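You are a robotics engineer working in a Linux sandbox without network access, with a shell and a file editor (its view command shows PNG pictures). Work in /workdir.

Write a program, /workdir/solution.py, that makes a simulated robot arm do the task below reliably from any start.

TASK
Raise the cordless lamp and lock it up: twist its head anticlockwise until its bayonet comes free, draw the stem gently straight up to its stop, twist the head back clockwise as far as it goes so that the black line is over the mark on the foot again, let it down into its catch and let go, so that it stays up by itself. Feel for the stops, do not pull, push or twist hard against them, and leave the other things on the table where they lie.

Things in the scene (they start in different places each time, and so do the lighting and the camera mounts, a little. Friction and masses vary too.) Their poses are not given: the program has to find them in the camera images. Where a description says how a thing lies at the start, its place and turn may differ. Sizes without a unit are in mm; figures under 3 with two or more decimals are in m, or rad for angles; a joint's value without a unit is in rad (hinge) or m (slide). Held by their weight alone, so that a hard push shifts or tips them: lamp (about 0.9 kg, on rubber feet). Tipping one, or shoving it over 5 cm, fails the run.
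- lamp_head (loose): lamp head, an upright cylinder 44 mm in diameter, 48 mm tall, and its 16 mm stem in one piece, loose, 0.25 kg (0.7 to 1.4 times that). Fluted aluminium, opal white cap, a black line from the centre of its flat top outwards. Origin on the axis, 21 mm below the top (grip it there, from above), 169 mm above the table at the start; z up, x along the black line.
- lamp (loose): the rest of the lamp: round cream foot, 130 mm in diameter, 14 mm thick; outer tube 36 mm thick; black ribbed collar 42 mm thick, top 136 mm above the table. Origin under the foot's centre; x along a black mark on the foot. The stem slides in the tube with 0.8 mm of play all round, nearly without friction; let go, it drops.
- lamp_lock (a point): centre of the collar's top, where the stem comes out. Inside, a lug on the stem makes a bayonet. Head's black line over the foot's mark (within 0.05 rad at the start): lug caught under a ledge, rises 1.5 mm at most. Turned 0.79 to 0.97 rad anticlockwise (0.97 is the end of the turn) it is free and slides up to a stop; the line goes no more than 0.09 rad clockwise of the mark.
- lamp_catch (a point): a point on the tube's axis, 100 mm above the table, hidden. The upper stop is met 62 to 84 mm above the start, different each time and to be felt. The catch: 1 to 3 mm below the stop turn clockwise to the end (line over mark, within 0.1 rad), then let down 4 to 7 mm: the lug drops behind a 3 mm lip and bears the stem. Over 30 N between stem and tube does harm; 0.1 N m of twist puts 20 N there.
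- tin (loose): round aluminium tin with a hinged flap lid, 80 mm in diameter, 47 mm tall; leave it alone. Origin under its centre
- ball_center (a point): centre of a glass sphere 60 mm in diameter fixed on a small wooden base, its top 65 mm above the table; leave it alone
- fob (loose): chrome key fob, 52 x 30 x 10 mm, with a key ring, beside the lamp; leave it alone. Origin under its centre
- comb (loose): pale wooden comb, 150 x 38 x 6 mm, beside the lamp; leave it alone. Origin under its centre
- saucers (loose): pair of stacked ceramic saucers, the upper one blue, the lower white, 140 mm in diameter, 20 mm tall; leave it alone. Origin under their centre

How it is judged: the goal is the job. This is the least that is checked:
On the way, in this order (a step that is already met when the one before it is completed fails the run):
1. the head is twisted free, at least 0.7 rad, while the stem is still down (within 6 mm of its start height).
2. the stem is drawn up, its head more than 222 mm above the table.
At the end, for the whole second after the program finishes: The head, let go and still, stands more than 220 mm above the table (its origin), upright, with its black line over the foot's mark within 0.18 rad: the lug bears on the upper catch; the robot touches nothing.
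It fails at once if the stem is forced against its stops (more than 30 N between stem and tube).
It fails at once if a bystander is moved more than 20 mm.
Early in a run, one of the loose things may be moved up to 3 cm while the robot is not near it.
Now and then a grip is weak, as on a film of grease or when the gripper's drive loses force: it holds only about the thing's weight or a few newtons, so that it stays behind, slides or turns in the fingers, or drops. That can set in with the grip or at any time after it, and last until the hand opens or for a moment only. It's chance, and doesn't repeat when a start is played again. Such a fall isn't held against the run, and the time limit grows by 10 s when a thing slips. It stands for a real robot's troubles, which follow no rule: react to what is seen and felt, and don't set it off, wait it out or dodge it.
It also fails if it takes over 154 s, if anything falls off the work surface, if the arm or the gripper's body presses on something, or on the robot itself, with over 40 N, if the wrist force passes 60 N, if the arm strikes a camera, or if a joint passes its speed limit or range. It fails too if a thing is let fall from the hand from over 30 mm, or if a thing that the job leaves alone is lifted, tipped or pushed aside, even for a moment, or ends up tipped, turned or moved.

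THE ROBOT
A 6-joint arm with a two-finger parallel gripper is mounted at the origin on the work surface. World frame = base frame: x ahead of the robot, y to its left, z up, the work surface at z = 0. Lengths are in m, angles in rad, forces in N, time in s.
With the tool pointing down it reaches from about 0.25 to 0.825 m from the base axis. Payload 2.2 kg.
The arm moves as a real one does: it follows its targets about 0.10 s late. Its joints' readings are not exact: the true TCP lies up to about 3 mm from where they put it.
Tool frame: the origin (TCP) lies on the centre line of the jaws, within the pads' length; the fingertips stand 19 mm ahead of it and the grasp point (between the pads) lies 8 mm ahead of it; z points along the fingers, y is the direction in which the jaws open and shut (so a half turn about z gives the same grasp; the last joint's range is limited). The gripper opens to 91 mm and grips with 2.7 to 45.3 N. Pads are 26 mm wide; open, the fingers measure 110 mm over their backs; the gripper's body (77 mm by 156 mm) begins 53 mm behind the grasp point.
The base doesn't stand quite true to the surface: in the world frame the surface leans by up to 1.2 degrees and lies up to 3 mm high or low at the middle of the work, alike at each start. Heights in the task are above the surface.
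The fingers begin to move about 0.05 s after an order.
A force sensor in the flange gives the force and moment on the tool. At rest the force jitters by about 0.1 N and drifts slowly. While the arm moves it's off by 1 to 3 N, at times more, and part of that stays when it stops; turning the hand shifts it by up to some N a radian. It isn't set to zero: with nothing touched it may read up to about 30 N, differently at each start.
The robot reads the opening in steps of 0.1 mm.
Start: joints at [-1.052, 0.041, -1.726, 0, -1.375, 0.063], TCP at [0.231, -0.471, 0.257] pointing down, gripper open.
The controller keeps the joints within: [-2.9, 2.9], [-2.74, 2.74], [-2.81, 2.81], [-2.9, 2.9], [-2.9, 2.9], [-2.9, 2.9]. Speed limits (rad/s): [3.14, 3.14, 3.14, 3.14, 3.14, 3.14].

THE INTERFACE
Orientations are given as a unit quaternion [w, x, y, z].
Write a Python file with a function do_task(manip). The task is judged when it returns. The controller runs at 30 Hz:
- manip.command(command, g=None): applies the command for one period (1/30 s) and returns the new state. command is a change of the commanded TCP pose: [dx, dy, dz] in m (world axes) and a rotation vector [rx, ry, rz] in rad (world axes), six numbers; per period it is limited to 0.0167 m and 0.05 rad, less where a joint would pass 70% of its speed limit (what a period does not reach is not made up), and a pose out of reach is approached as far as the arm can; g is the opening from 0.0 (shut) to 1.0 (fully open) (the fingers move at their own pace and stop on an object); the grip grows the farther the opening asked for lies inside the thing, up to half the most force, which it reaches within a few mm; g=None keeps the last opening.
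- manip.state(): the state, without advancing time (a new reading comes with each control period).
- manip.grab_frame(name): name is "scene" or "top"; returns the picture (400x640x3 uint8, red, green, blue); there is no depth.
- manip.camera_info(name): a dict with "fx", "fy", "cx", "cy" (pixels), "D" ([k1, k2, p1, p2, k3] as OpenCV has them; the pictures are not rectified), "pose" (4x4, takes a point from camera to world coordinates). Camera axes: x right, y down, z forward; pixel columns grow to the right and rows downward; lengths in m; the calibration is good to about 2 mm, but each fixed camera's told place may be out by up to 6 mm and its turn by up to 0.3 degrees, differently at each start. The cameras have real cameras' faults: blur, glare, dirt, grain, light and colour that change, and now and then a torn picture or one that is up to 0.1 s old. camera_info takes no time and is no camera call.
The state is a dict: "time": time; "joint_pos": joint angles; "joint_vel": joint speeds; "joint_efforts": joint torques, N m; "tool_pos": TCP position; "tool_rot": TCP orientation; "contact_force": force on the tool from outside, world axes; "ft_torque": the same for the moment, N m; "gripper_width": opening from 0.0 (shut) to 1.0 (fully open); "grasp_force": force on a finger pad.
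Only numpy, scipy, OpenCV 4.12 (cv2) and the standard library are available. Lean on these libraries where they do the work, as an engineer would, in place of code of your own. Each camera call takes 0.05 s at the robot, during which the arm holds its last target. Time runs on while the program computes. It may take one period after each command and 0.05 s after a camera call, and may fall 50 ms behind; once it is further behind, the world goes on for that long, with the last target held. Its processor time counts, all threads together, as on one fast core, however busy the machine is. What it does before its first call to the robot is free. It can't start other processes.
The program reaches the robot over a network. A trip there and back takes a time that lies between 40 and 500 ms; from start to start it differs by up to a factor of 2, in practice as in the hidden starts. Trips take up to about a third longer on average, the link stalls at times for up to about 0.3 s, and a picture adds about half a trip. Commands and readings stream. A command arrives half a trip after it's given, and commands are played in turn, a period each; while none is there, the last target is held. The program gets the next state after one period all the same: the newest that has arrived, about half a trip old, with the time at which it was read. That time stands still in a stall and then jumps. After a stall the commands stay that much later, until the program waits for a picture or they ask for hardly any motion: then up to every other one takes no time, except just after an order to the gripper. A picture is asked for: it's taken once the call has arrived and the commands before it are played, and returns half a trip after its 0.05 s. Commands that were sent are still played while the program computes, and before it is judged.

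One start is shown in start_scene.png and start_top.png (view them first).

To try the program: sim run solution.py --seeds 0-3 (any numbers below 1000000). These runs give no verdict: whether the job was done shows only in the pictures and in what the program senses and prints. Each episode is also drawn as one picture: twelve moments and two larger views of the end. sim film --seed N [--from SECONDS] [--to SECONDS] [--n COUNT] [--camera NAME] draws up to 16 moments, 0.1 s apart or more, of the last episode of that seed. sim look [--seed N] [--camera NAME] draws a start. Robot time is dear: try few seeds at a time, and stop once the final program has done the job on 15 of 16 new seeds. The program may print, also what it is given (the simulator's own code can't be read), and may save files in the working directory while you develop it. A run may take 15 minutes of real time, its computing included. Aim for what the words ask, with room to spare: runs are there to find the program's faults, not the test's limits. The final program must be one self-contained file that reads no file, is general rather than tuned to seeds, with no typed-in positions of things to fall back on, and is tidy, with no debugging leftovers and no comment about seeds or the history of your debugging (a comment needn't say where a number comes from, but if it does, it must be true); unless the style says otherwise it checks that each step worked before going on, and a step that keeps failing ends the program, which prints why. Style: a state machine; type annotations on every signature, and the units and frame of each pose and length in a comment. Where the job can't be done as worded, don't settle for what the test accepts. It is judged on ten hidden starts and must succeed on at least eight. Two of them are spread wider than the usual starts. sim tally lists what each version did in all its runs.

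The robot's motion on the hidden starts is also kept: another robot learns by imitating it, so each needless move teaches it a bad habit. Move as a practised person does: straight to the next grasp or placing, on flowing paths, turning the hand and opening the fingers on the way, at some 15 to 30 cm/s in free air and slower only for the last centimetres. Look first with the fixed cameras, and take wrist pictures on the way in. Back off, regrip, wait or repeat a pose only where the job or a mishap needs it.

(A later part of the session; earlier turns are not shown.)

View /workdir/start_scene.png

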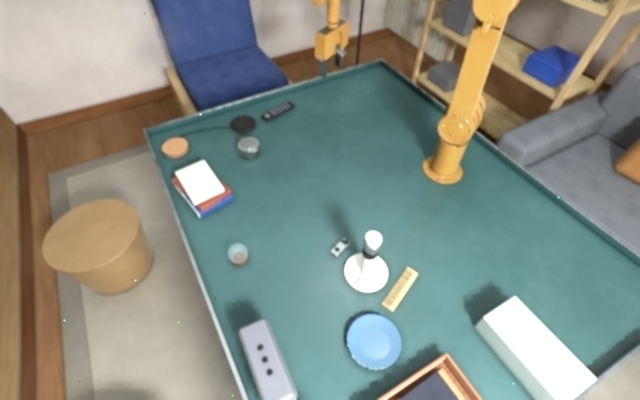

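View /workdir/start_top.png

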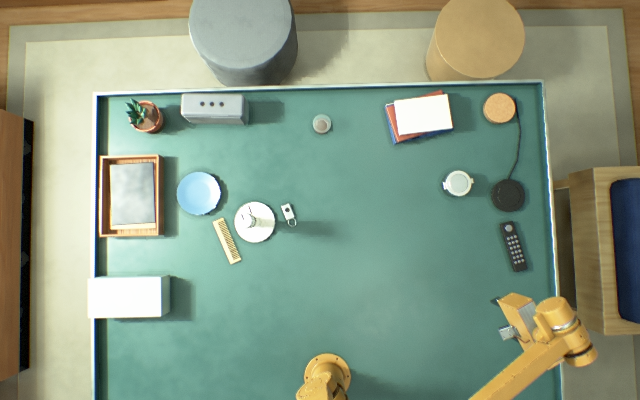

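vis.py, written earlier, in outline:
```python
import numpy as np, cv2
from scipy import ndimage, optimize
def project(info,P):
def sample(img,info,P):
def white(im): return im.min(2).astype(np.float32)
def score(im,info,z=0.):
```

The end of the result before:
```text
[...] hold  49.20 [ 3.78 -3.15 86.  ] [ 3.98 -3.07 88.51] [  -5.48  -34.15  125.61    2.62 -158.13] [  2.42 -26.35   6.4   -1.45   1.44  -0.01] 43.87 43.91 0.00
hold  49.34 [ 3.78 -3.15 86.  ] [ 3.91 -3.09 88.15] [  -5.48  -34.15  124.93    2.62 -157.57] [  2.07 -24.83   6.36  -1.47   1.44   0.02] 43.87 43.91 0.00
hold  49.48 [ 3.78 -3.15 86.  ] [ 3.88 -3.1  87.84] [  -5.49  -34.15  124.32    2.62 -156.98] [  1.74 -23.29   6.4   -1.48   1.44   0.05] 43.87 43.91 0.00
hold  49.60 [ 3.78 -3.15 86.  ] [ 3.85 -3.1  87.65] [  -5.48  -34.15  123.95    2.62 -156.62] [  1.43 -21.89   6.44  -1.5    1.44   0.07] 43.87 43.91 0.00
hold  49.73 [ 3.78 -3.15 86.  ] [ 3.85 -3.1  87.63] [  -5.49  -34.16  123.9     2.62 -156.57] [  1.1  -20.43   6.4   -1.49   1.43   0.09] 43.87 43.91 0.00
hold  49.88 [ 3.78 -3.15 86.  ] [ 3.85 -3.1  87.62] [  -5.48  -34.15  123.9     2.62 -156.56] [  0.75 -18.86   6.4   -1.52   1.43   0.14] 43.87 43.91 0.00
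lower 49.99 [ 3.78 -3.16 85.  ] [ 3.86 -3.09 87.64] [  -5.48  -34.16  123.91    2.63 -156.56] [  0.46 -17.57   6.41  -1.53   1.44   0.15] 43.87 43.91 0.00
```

```bash
cd /workdir; cat > t.py <<'E'
from vis import *
import pickle
from scipy.spatial.transform import Rotation as Rot
np.set_printoptions(precision=2,suppress=True,linewidth=220)
ims=[]
for n,k,tag in(('e3','1','down'),('e1','1','turn'),('e1','2','slow')):
    o=pickle.load(open('d/%s.pkl'%n,'rb'));L=o['log']
    l=[l for l in L if l['tag']==tag][0];R=Rot.from_quat(np.roll(l['tool_rot'],-1))
    u,v=np.meshgrid(np.arange(-.1,.1,.0004),np.arange(-.16,.04,.0004))
    P=np.stack([u,-.078+0*u,v],-1) if k=='1' else np.stack([.028+0*u,u,v],-1)
    P=R.apply(P.reshape(-1,3)).reshape(P.shape)+l['tool_pos']
    im=sample(o['pics'][k,'scene'],o['si'],P).copy()
    y=np.clip((im[...,0].astype(float)-im[...,2])*1.5+80,0,255).astype(np.uint8)
    im=np.vstack([im,np.dstack([y]*3)])
    for i in range(0,1000,25): cv2.line(im,(245,i),(255,i),(255,0,0));cv2.line(im,(i,280),(i,290),(255,0,0))
    ims.append(im)
    print(L[0]['tool_pos']*1e3,L[0]['cp']*1e3)
cv2.imwrite('pics/all.png',np.hstack(ims)[...,::-1])
o=pickle.load(open('d/e1.pkl','rb'));L=o['log']
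for i in range(150,len(L),40): print(L[i]['tag'],(L[i]['tool_pos']-L[i-18]['cp'])*1e3)
E
python3 t.py
```

View /workdir/pics/all.png

```text
[ 230.94 -471.06  256.64] [ 230.95 -471.05  256.64]
[ 230.93 -471.06  256.64] [ 230.94 -471.06  256.64]
[ 230.93 -471.06  256.64] [ 230.94 -471.06  256.64]
rest [ 0.06 -0.57  0.85]
turn [ 0.14 -0.21  0.85]
turn [ 0.14 -0.21  0.86]
turn [ 0.13 -0.13  0.84]
slow [ 0.33 -0.39  0.87]
slow [ 0.33 -0.39  0.87]
slow [ 0.63 -0.33  0.87]
slow [ 0.32 -0.4   0.83]
up [ 0.31 -0.15  0.87]
up [-1.52 -0.4  -2.18]
up [ 0.12 -0.1  -1.71]
up [ 0.12 -0.1   0.61]
up [ 0.15 -0.36  0.91]
up [ 1.08 -0.19 11.21]
down [ 0.15 -0.36  0.86]
down [-0.08 -0.4   3.42]
down [ 0.19 -0.35  0.82]
close [ 0.19 -0.35  0.83]
close [ 0.19 -0.35  0.82]
close [ 0.18 -0.35  0.82]
close [ 0.19 -0.36  0.83]
close [ 0.19 -0.35  0.82]
hold [ 0.54 -0.13  0.92]
hold [0.89 0.04 1.07]
hold [ 0.75 -0.46  0.85]
```

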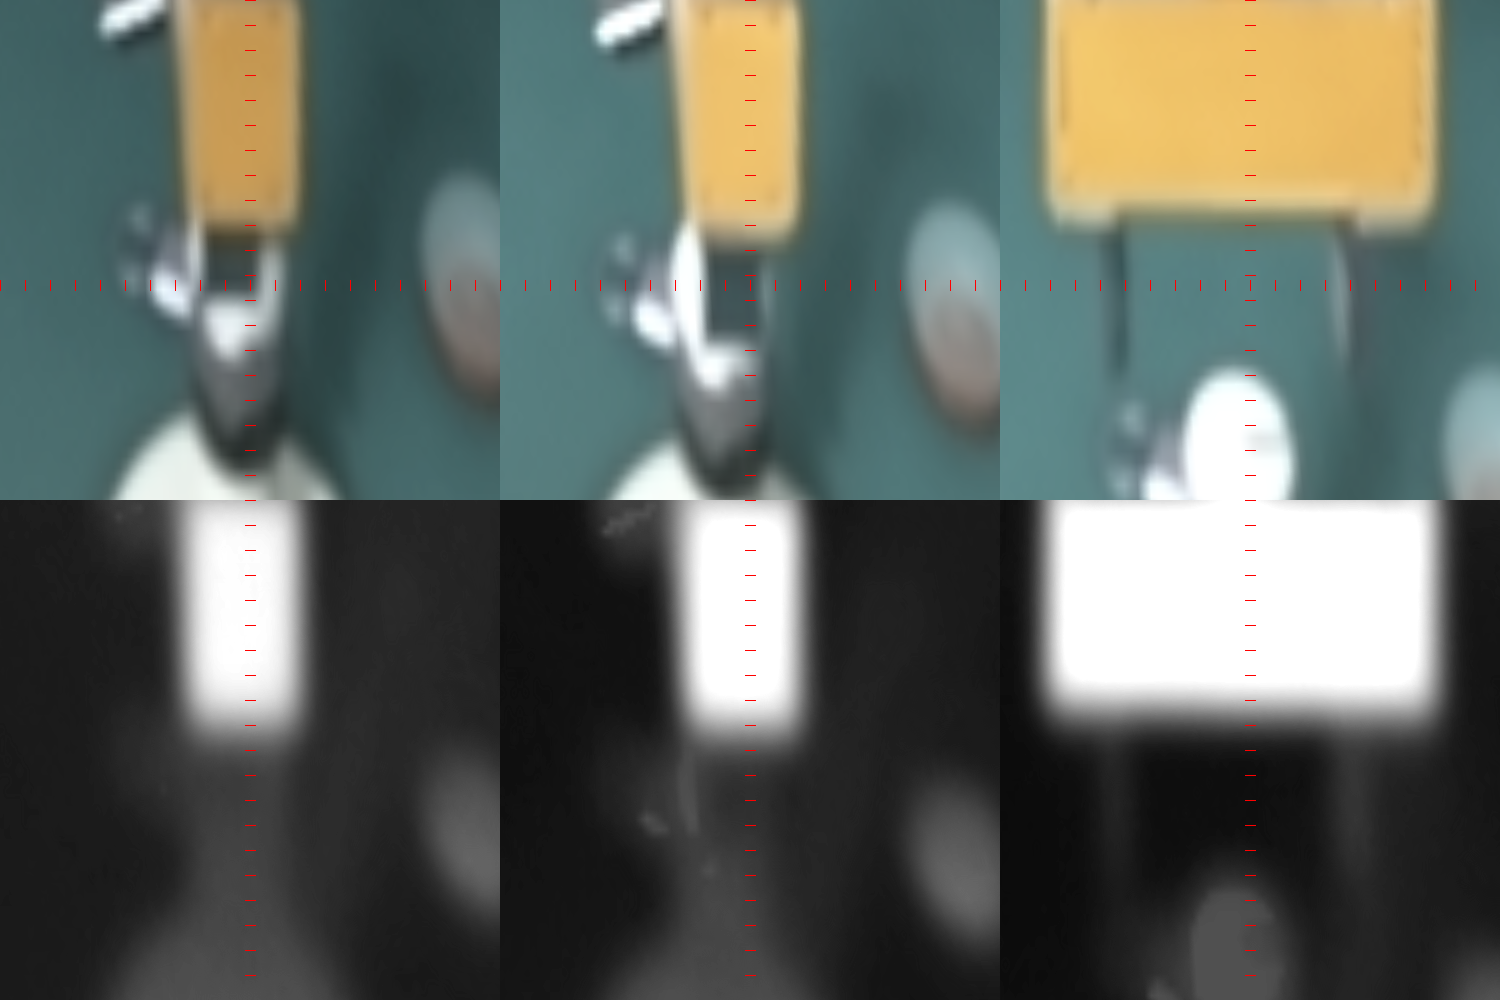

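```bash
cd /workdir; cat >> vis.py <<'E'
E
cat > hand.py <<'E'
def hand_edges(im,info,p,R):
    us=np.arange(-.045,.045,.0005);vs=np.arange(-.20,-.04,.0005)
    u,v=np.meshgrid(us,vs);P=np.stack([u,-.078+0*u,v],-1)
    P=R.apply(P.reshape(-1,3)).reshape(P.shape)+p
    y=sample(im[...,0].astype(np.float32)-im[...,2],info,P)
    gu=ndimage.gaussian_filter1d(y[(vs>-.145)&(vs<-.09)].mean(0),3,order=1)
    l,r=us[gu.argmax()],us[gu.argmin()]
    gv=ndimage.gaussian_filter1d(y[:,abs(us-(l+r)/2)<.012].mean(1),3,order=1)
    return np.array([l,r,vs[gv.argmax()],vs[gv.argmin()]])
E
cat > e4b.py <<'E'
def do_task(m):
    a=A(m);a.pic('0');si=m.camera_info('scene')
    t,s=locate(a.pics['0','top'],m.camera_info('top'),a.pics['0','scene'],si);print(t,s)
    c=(t[0]+s[0])/2;v=si['pose'][:2,3]-c;y0=np.arctan2(v[1],v[0])-np.pi/2
    o=np.r_[c,tz(c)]
    a.move(o+N*.235,y0,3,g=.68);a.wait(.2);a.pics['1','scene']=m.grab_frame('scene');st=m.state()
    print(hand_edges(a.pics['1','scene'],si,st['tool_pos'],Rot.from_quat(np.roll(st['tool_rot'],-1)))*1e3)
    a.tag='down';a.move(o+N*.177,y0,1.0);a.wait(.9)
    F0=a.F(6);a.tag='close';g=.68;off=a.s['tool_pos']-a.p;print(off)
    side=lambda n=3:(lambda M:np.array([-M[4],M[3],0])/.21)(a.F(n)-F0)
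    def until(f,**k):
        while not f():adm(**k)
    while g>.48 and a.s['grasp_force']<.01:
        g-=.005/.091/30;a.step(g=g)
    a.tag='touch'
    for k in range(200):
        if np.linalg.norm(side())>.3 or g<.49:break
        if k>15:g-=.002/.091/30
        a.step(g=g)
    if np.linalg.norm(side())>.3:
        u=a.R.apply([0,1,0]);u*=np.sign(u@side());w=a.s['gripper_width']*.091;d=(w-.0443)/2+.0012;print('touch',w,u,d)
        a.tag='centre';a.move(a.p+u*d,y0,.4);a.wait(1.)
    def adm(dz=0,dy=0,g=None):
        f=side();n=np.linalg.norm(f);v=f/n*min(max(n-.5,0)*.0006,.003)
        if (a.p+off-a.s['tool_pos'])@f/n>.0013:v=v*0
        a.step(a.p+v/30+N*dz/30,a.yaw+dy/30,g)
    def hold(T):
        for k in range(int(T*30)):adm()
    a.tag='grip'
    while g*.091>.0435:
        g-=(.006 if g*.091>.045 else .001)/.091/30;adm(g=g)
    hold(1)
    a.tag='twist'
    until(lambda:a.yaw>y0+.86,dy=.3);hold(.8)
    a.tag='feel';mz=a.F(10)[5]
    until(lambda:a.yaw>y0+1.06 or a.F(3)[5]<mz-.025,dy=.015)
    a.tag='hold';hold(.5)
    a.tag='back';y=a.yaw
    until(lambda:a.yaw<y-.09,dy=-.1)
    a.tag='lift';z0=a.p[2]
    until(lambda:a.p[2]>z0+.005,dz=.005)
    until(lambda:a.p[2]>z0+.057,dz=.04)
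    a.tag='feel';hold(.6);fz=a.F(10)[2]
    until(lambda:a.p[2]>z0+.09 or a.F(2)[2]<fz-2,dz=.003)
    zs=a.s['tool_pos'][2];print('stop',zs-off[2]-z0)
    a.tag='lower';a.move(np.r_[a.p[:2],zs-off[2]-.002],a.yaw,.3);hold(2.5)
    a.tag='enter';y=a.yaw;mz=a.F(10)[5]
    until(lambda:a.yaw<y-.2 or a.F(3)[5]>mz+.025,dy=-.03)
    if a.yaw<y-.2:
        a.tag='turn';until(lambda:a.yaw<y-.85,dy=-.3);hold(.8)
        a.tag='feel';mz=a.F(10)[5]
        until(lambda:a.yaw<y-1.1 or a.F(3)[5]>mz+.025,dy=-.025)
        print('end',a.yaw-y,a.yaw-y0)
        a.tag='ease';y=a.yaw;until(lambda:a.yaw>y+.035,dy=.1);hold(.5)
        a.tag='seat';fz=a.F(10)[2];z=a.p[2]
        until(lambda:a.p[2]<z-.01 or a.F(2)[2]>fz+1.5,dz=-.002)
        hold(.8);a.tag='open';a.step(g=.75);a.wait(.5);a.move(a.p+N*.07,a.yaw,1);a.pic('2')
    a.save('e4')
E
(sed '/^if __name__/,$d' vis.py; cat lib.py hand.py e4b.py) > e4.py; sim run e4.py --seeds 4; python3 pl.py e4 7
```

View /workdir/pics/pl.png

```text
seed 4: ran (75.15 s, 0.13 s of it while the program computed)
  peaks (forces smoothed over 0.04 s; joint_speed as a share of its limit): {'wrist_N': 10.33, 'joint_speed': 0.29}
  printed:
    (array([0.69046014, 0.094925  ]), np.float64(-0.001084908248820104), np.float64(0.9583333333333334)) (array([0.6926031 , 0.09794662]), np.float64(-0.0006828945548236254), np.float64(0.875))
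    [ -25.    19.5 -160.5  -69.5]
    [6.86234571e-05 6.25232866e-04 8.06061138e-04]
    touch 0.046891108190976784 [ 0.36522946  0.93086305 -0.01007078] 0.002495554095488392
    stop 0.08149556592220436
    end -1.0375000000000048 -0.07033333333335728
seed 4 drawn, picture: /workdir/pics/film_13_4.png
1 run
```

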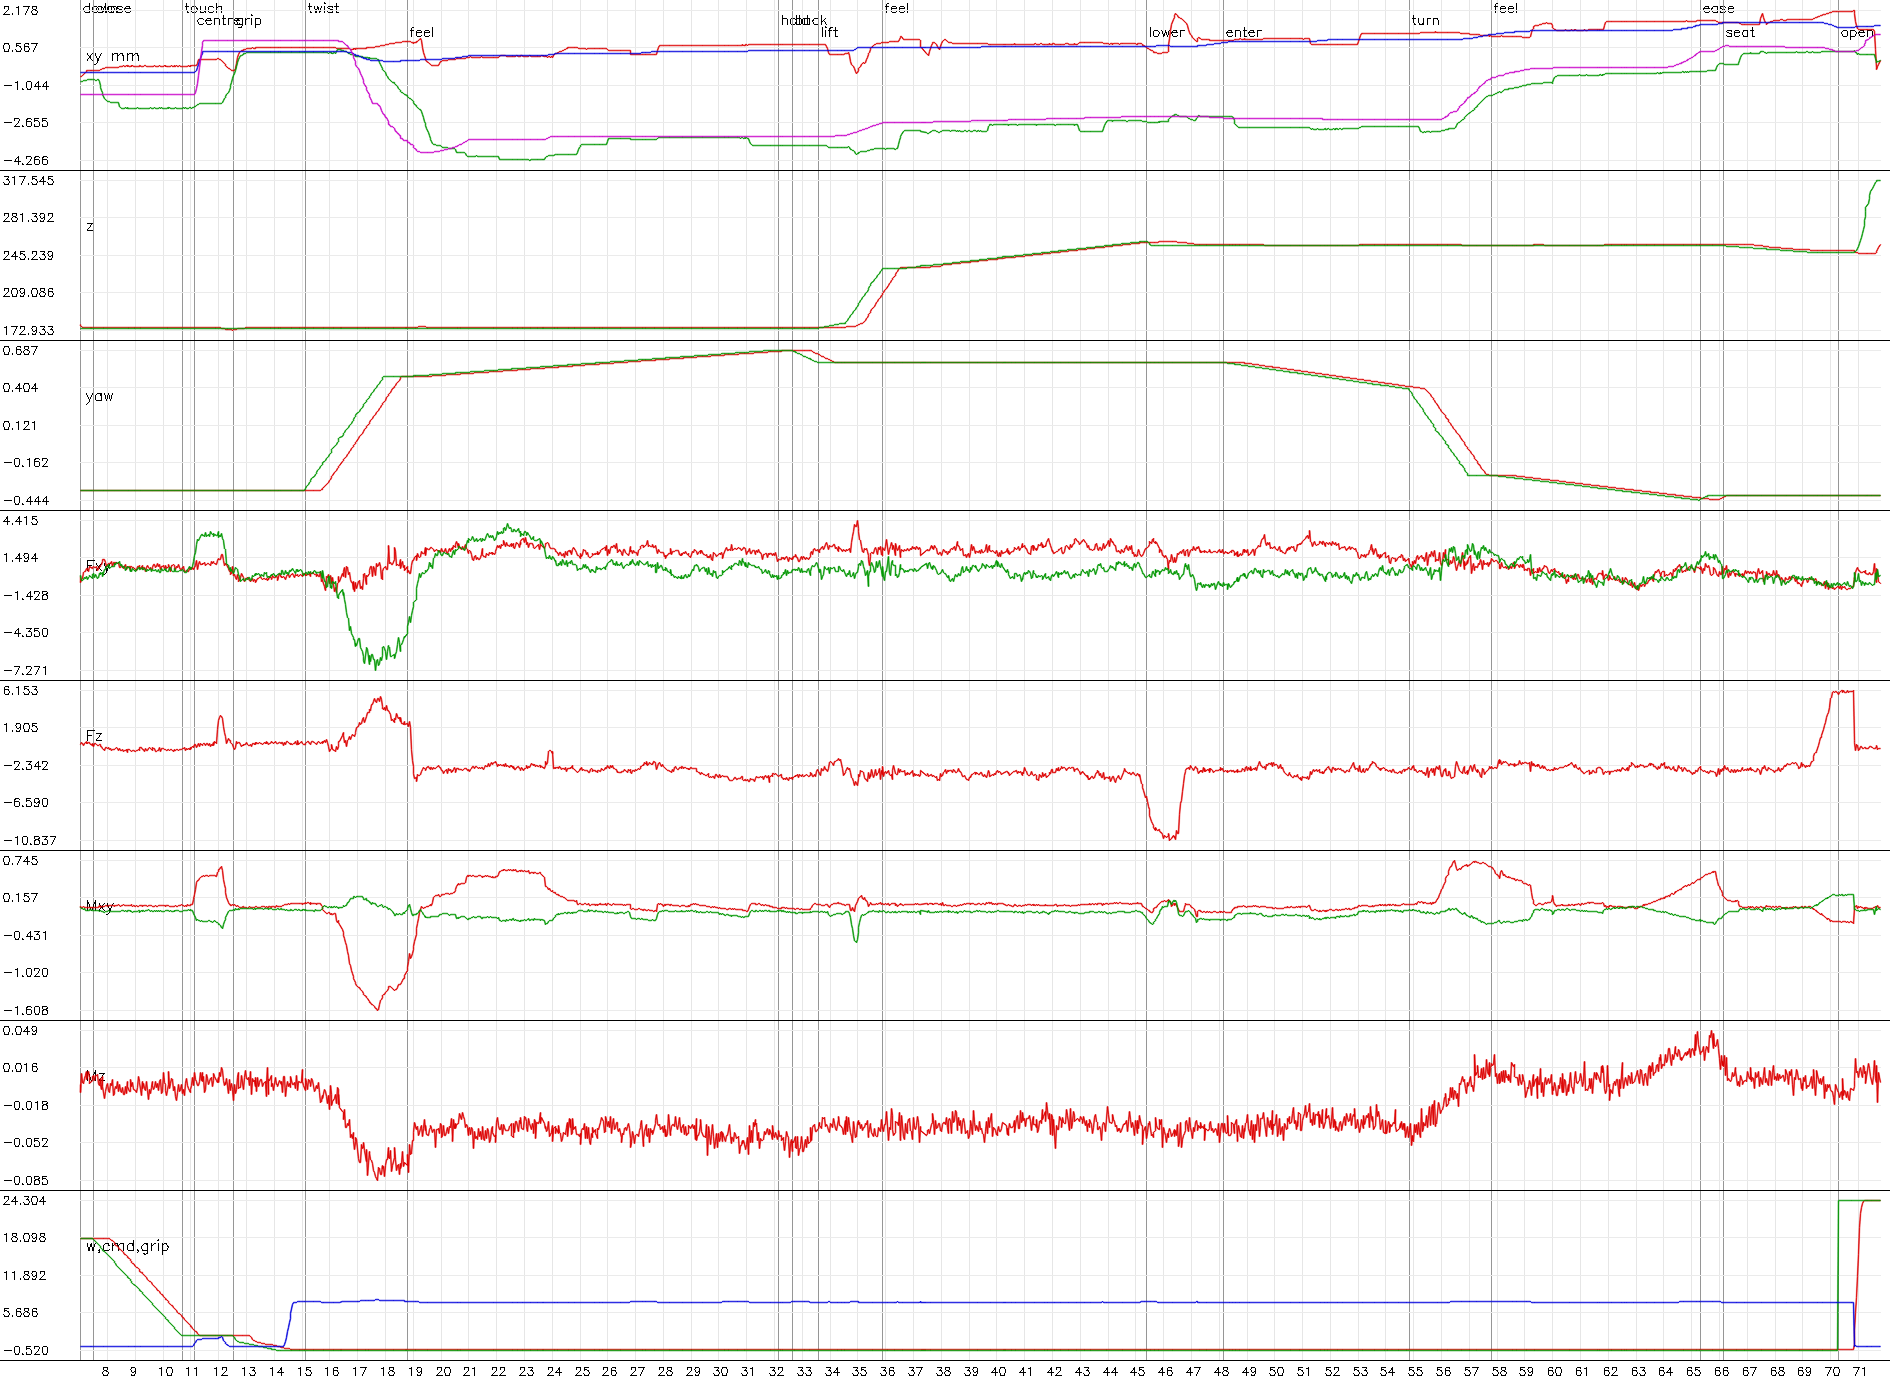

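```bash
cd /workdir; python3 - <<'E'
s=open('e4b.py').read()
s=s.replace("""    print(hand_edges(a.pics['1','scene'],si,st['tool_pos'],Rot.from_quat(np.roll(st['tool_rot'],-1)))*1e3)
""","""    Rm=Rot.from_quat(np.roll(st['tool_rot'],-1));E=hand_edges(a.pics['1','scene'],si,st['tool_pos'],Rm);print(E*1e3)
    si['pose']=si['pose'].copy();si['pose'][:3,3]-=Rm.apply([(E[0]+E[1])/2,0,0])
    c2=fit(a.pics['1','scene'],si,c,tz(c))[0];x=Rm.apply([1,0,0])[:2];c=c+x*(x@(c2-c));print(c,c2);o=np.r_[c,tz(c)]-[.0002,-.0004,0]
""")
i=s.index("    a.tag='twist'")
s=s[:i]+"""    def push(sg,lim,v=.04):
        mz=a.F(10)[5];y=a.yaw
        until(lambda:abs(a.yaw-y)>.4 or (a.F(3)[5]-mz)*-sg>lim,dy=sg*v);print(a.tag,a.yaw-y0);y=a.yaw
        a.tag='ease';until(lambda:abs(a.yaw-y)>.1,dy=-sg*.15);hold(1)
    a.tag='cw';push(-1,.06,.03)
    a.tag='twist';until(lambda:a.yaw>y0+.86,dy=.3);hold(.8)
    a.tag='acw';push(1,.06,.03)
    until(lambda:a.yaw<y0+.88,dy=-.1)
    a.tag='lift';z0=a.p[2]
    until(lambda:a.p[2]>z0+.005,dz=.005)
    until(lambda:a.p[2]>z0+.057,dz=.04);hold(1)
    a.tag='cwtop';push(-1,.06,.03)
    until(lambda:a.yaw>y0+.88,dy=.1)
    until(lambda:a.p[2]<z0+.002,dz=-.04);hold(1)
    a.save('e5')
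"""
open('e5b.py','w').write(s)
E
(sed '/^if __name__/,$d' vis.py; cat lib.py hand.py e5b.py) > e5.py; sim run e5.py --seeds 2; python3 pl.py e5 7
```

View /workdir/pics/pl.png

View /workdir/pics/film_13_4.png

```text
seed 2: ran (57.72 s, 0.07 s of it while the program computed)
  peaks (forces smoothed over 0.04 s; joint_speed as a share of its limit): {'wrist_N': 5.06, 'joint_speed': 0.17}
  printed:
    (array([ 0.45471918, -0.15049078]), np.float64(-0.0001636462311241268), np.float64(1.0)) (array([ 0.44904617, -0.14000516]), np.float64(-0.0022829111832821923), np.float64(0.7916666666666666))
    [ -28.5   17.5 -146.   -56.5]
    [ 0.45215874 -0.14541051] [ 0.4538434  -0.14254927]
    [0.00041861 0.00015977 0.00085892]
    touch 0.055429084537888744 [-0.50722045 -0.8617647   0.00943482] 0.006764542268944372
    cw -0.2110000000000002
    acw 1.2070000000000007
    cwtop 0.6990000000000003
seed 2 drawn, picture: /workdir/pics/film_14_2.png
1 run
```

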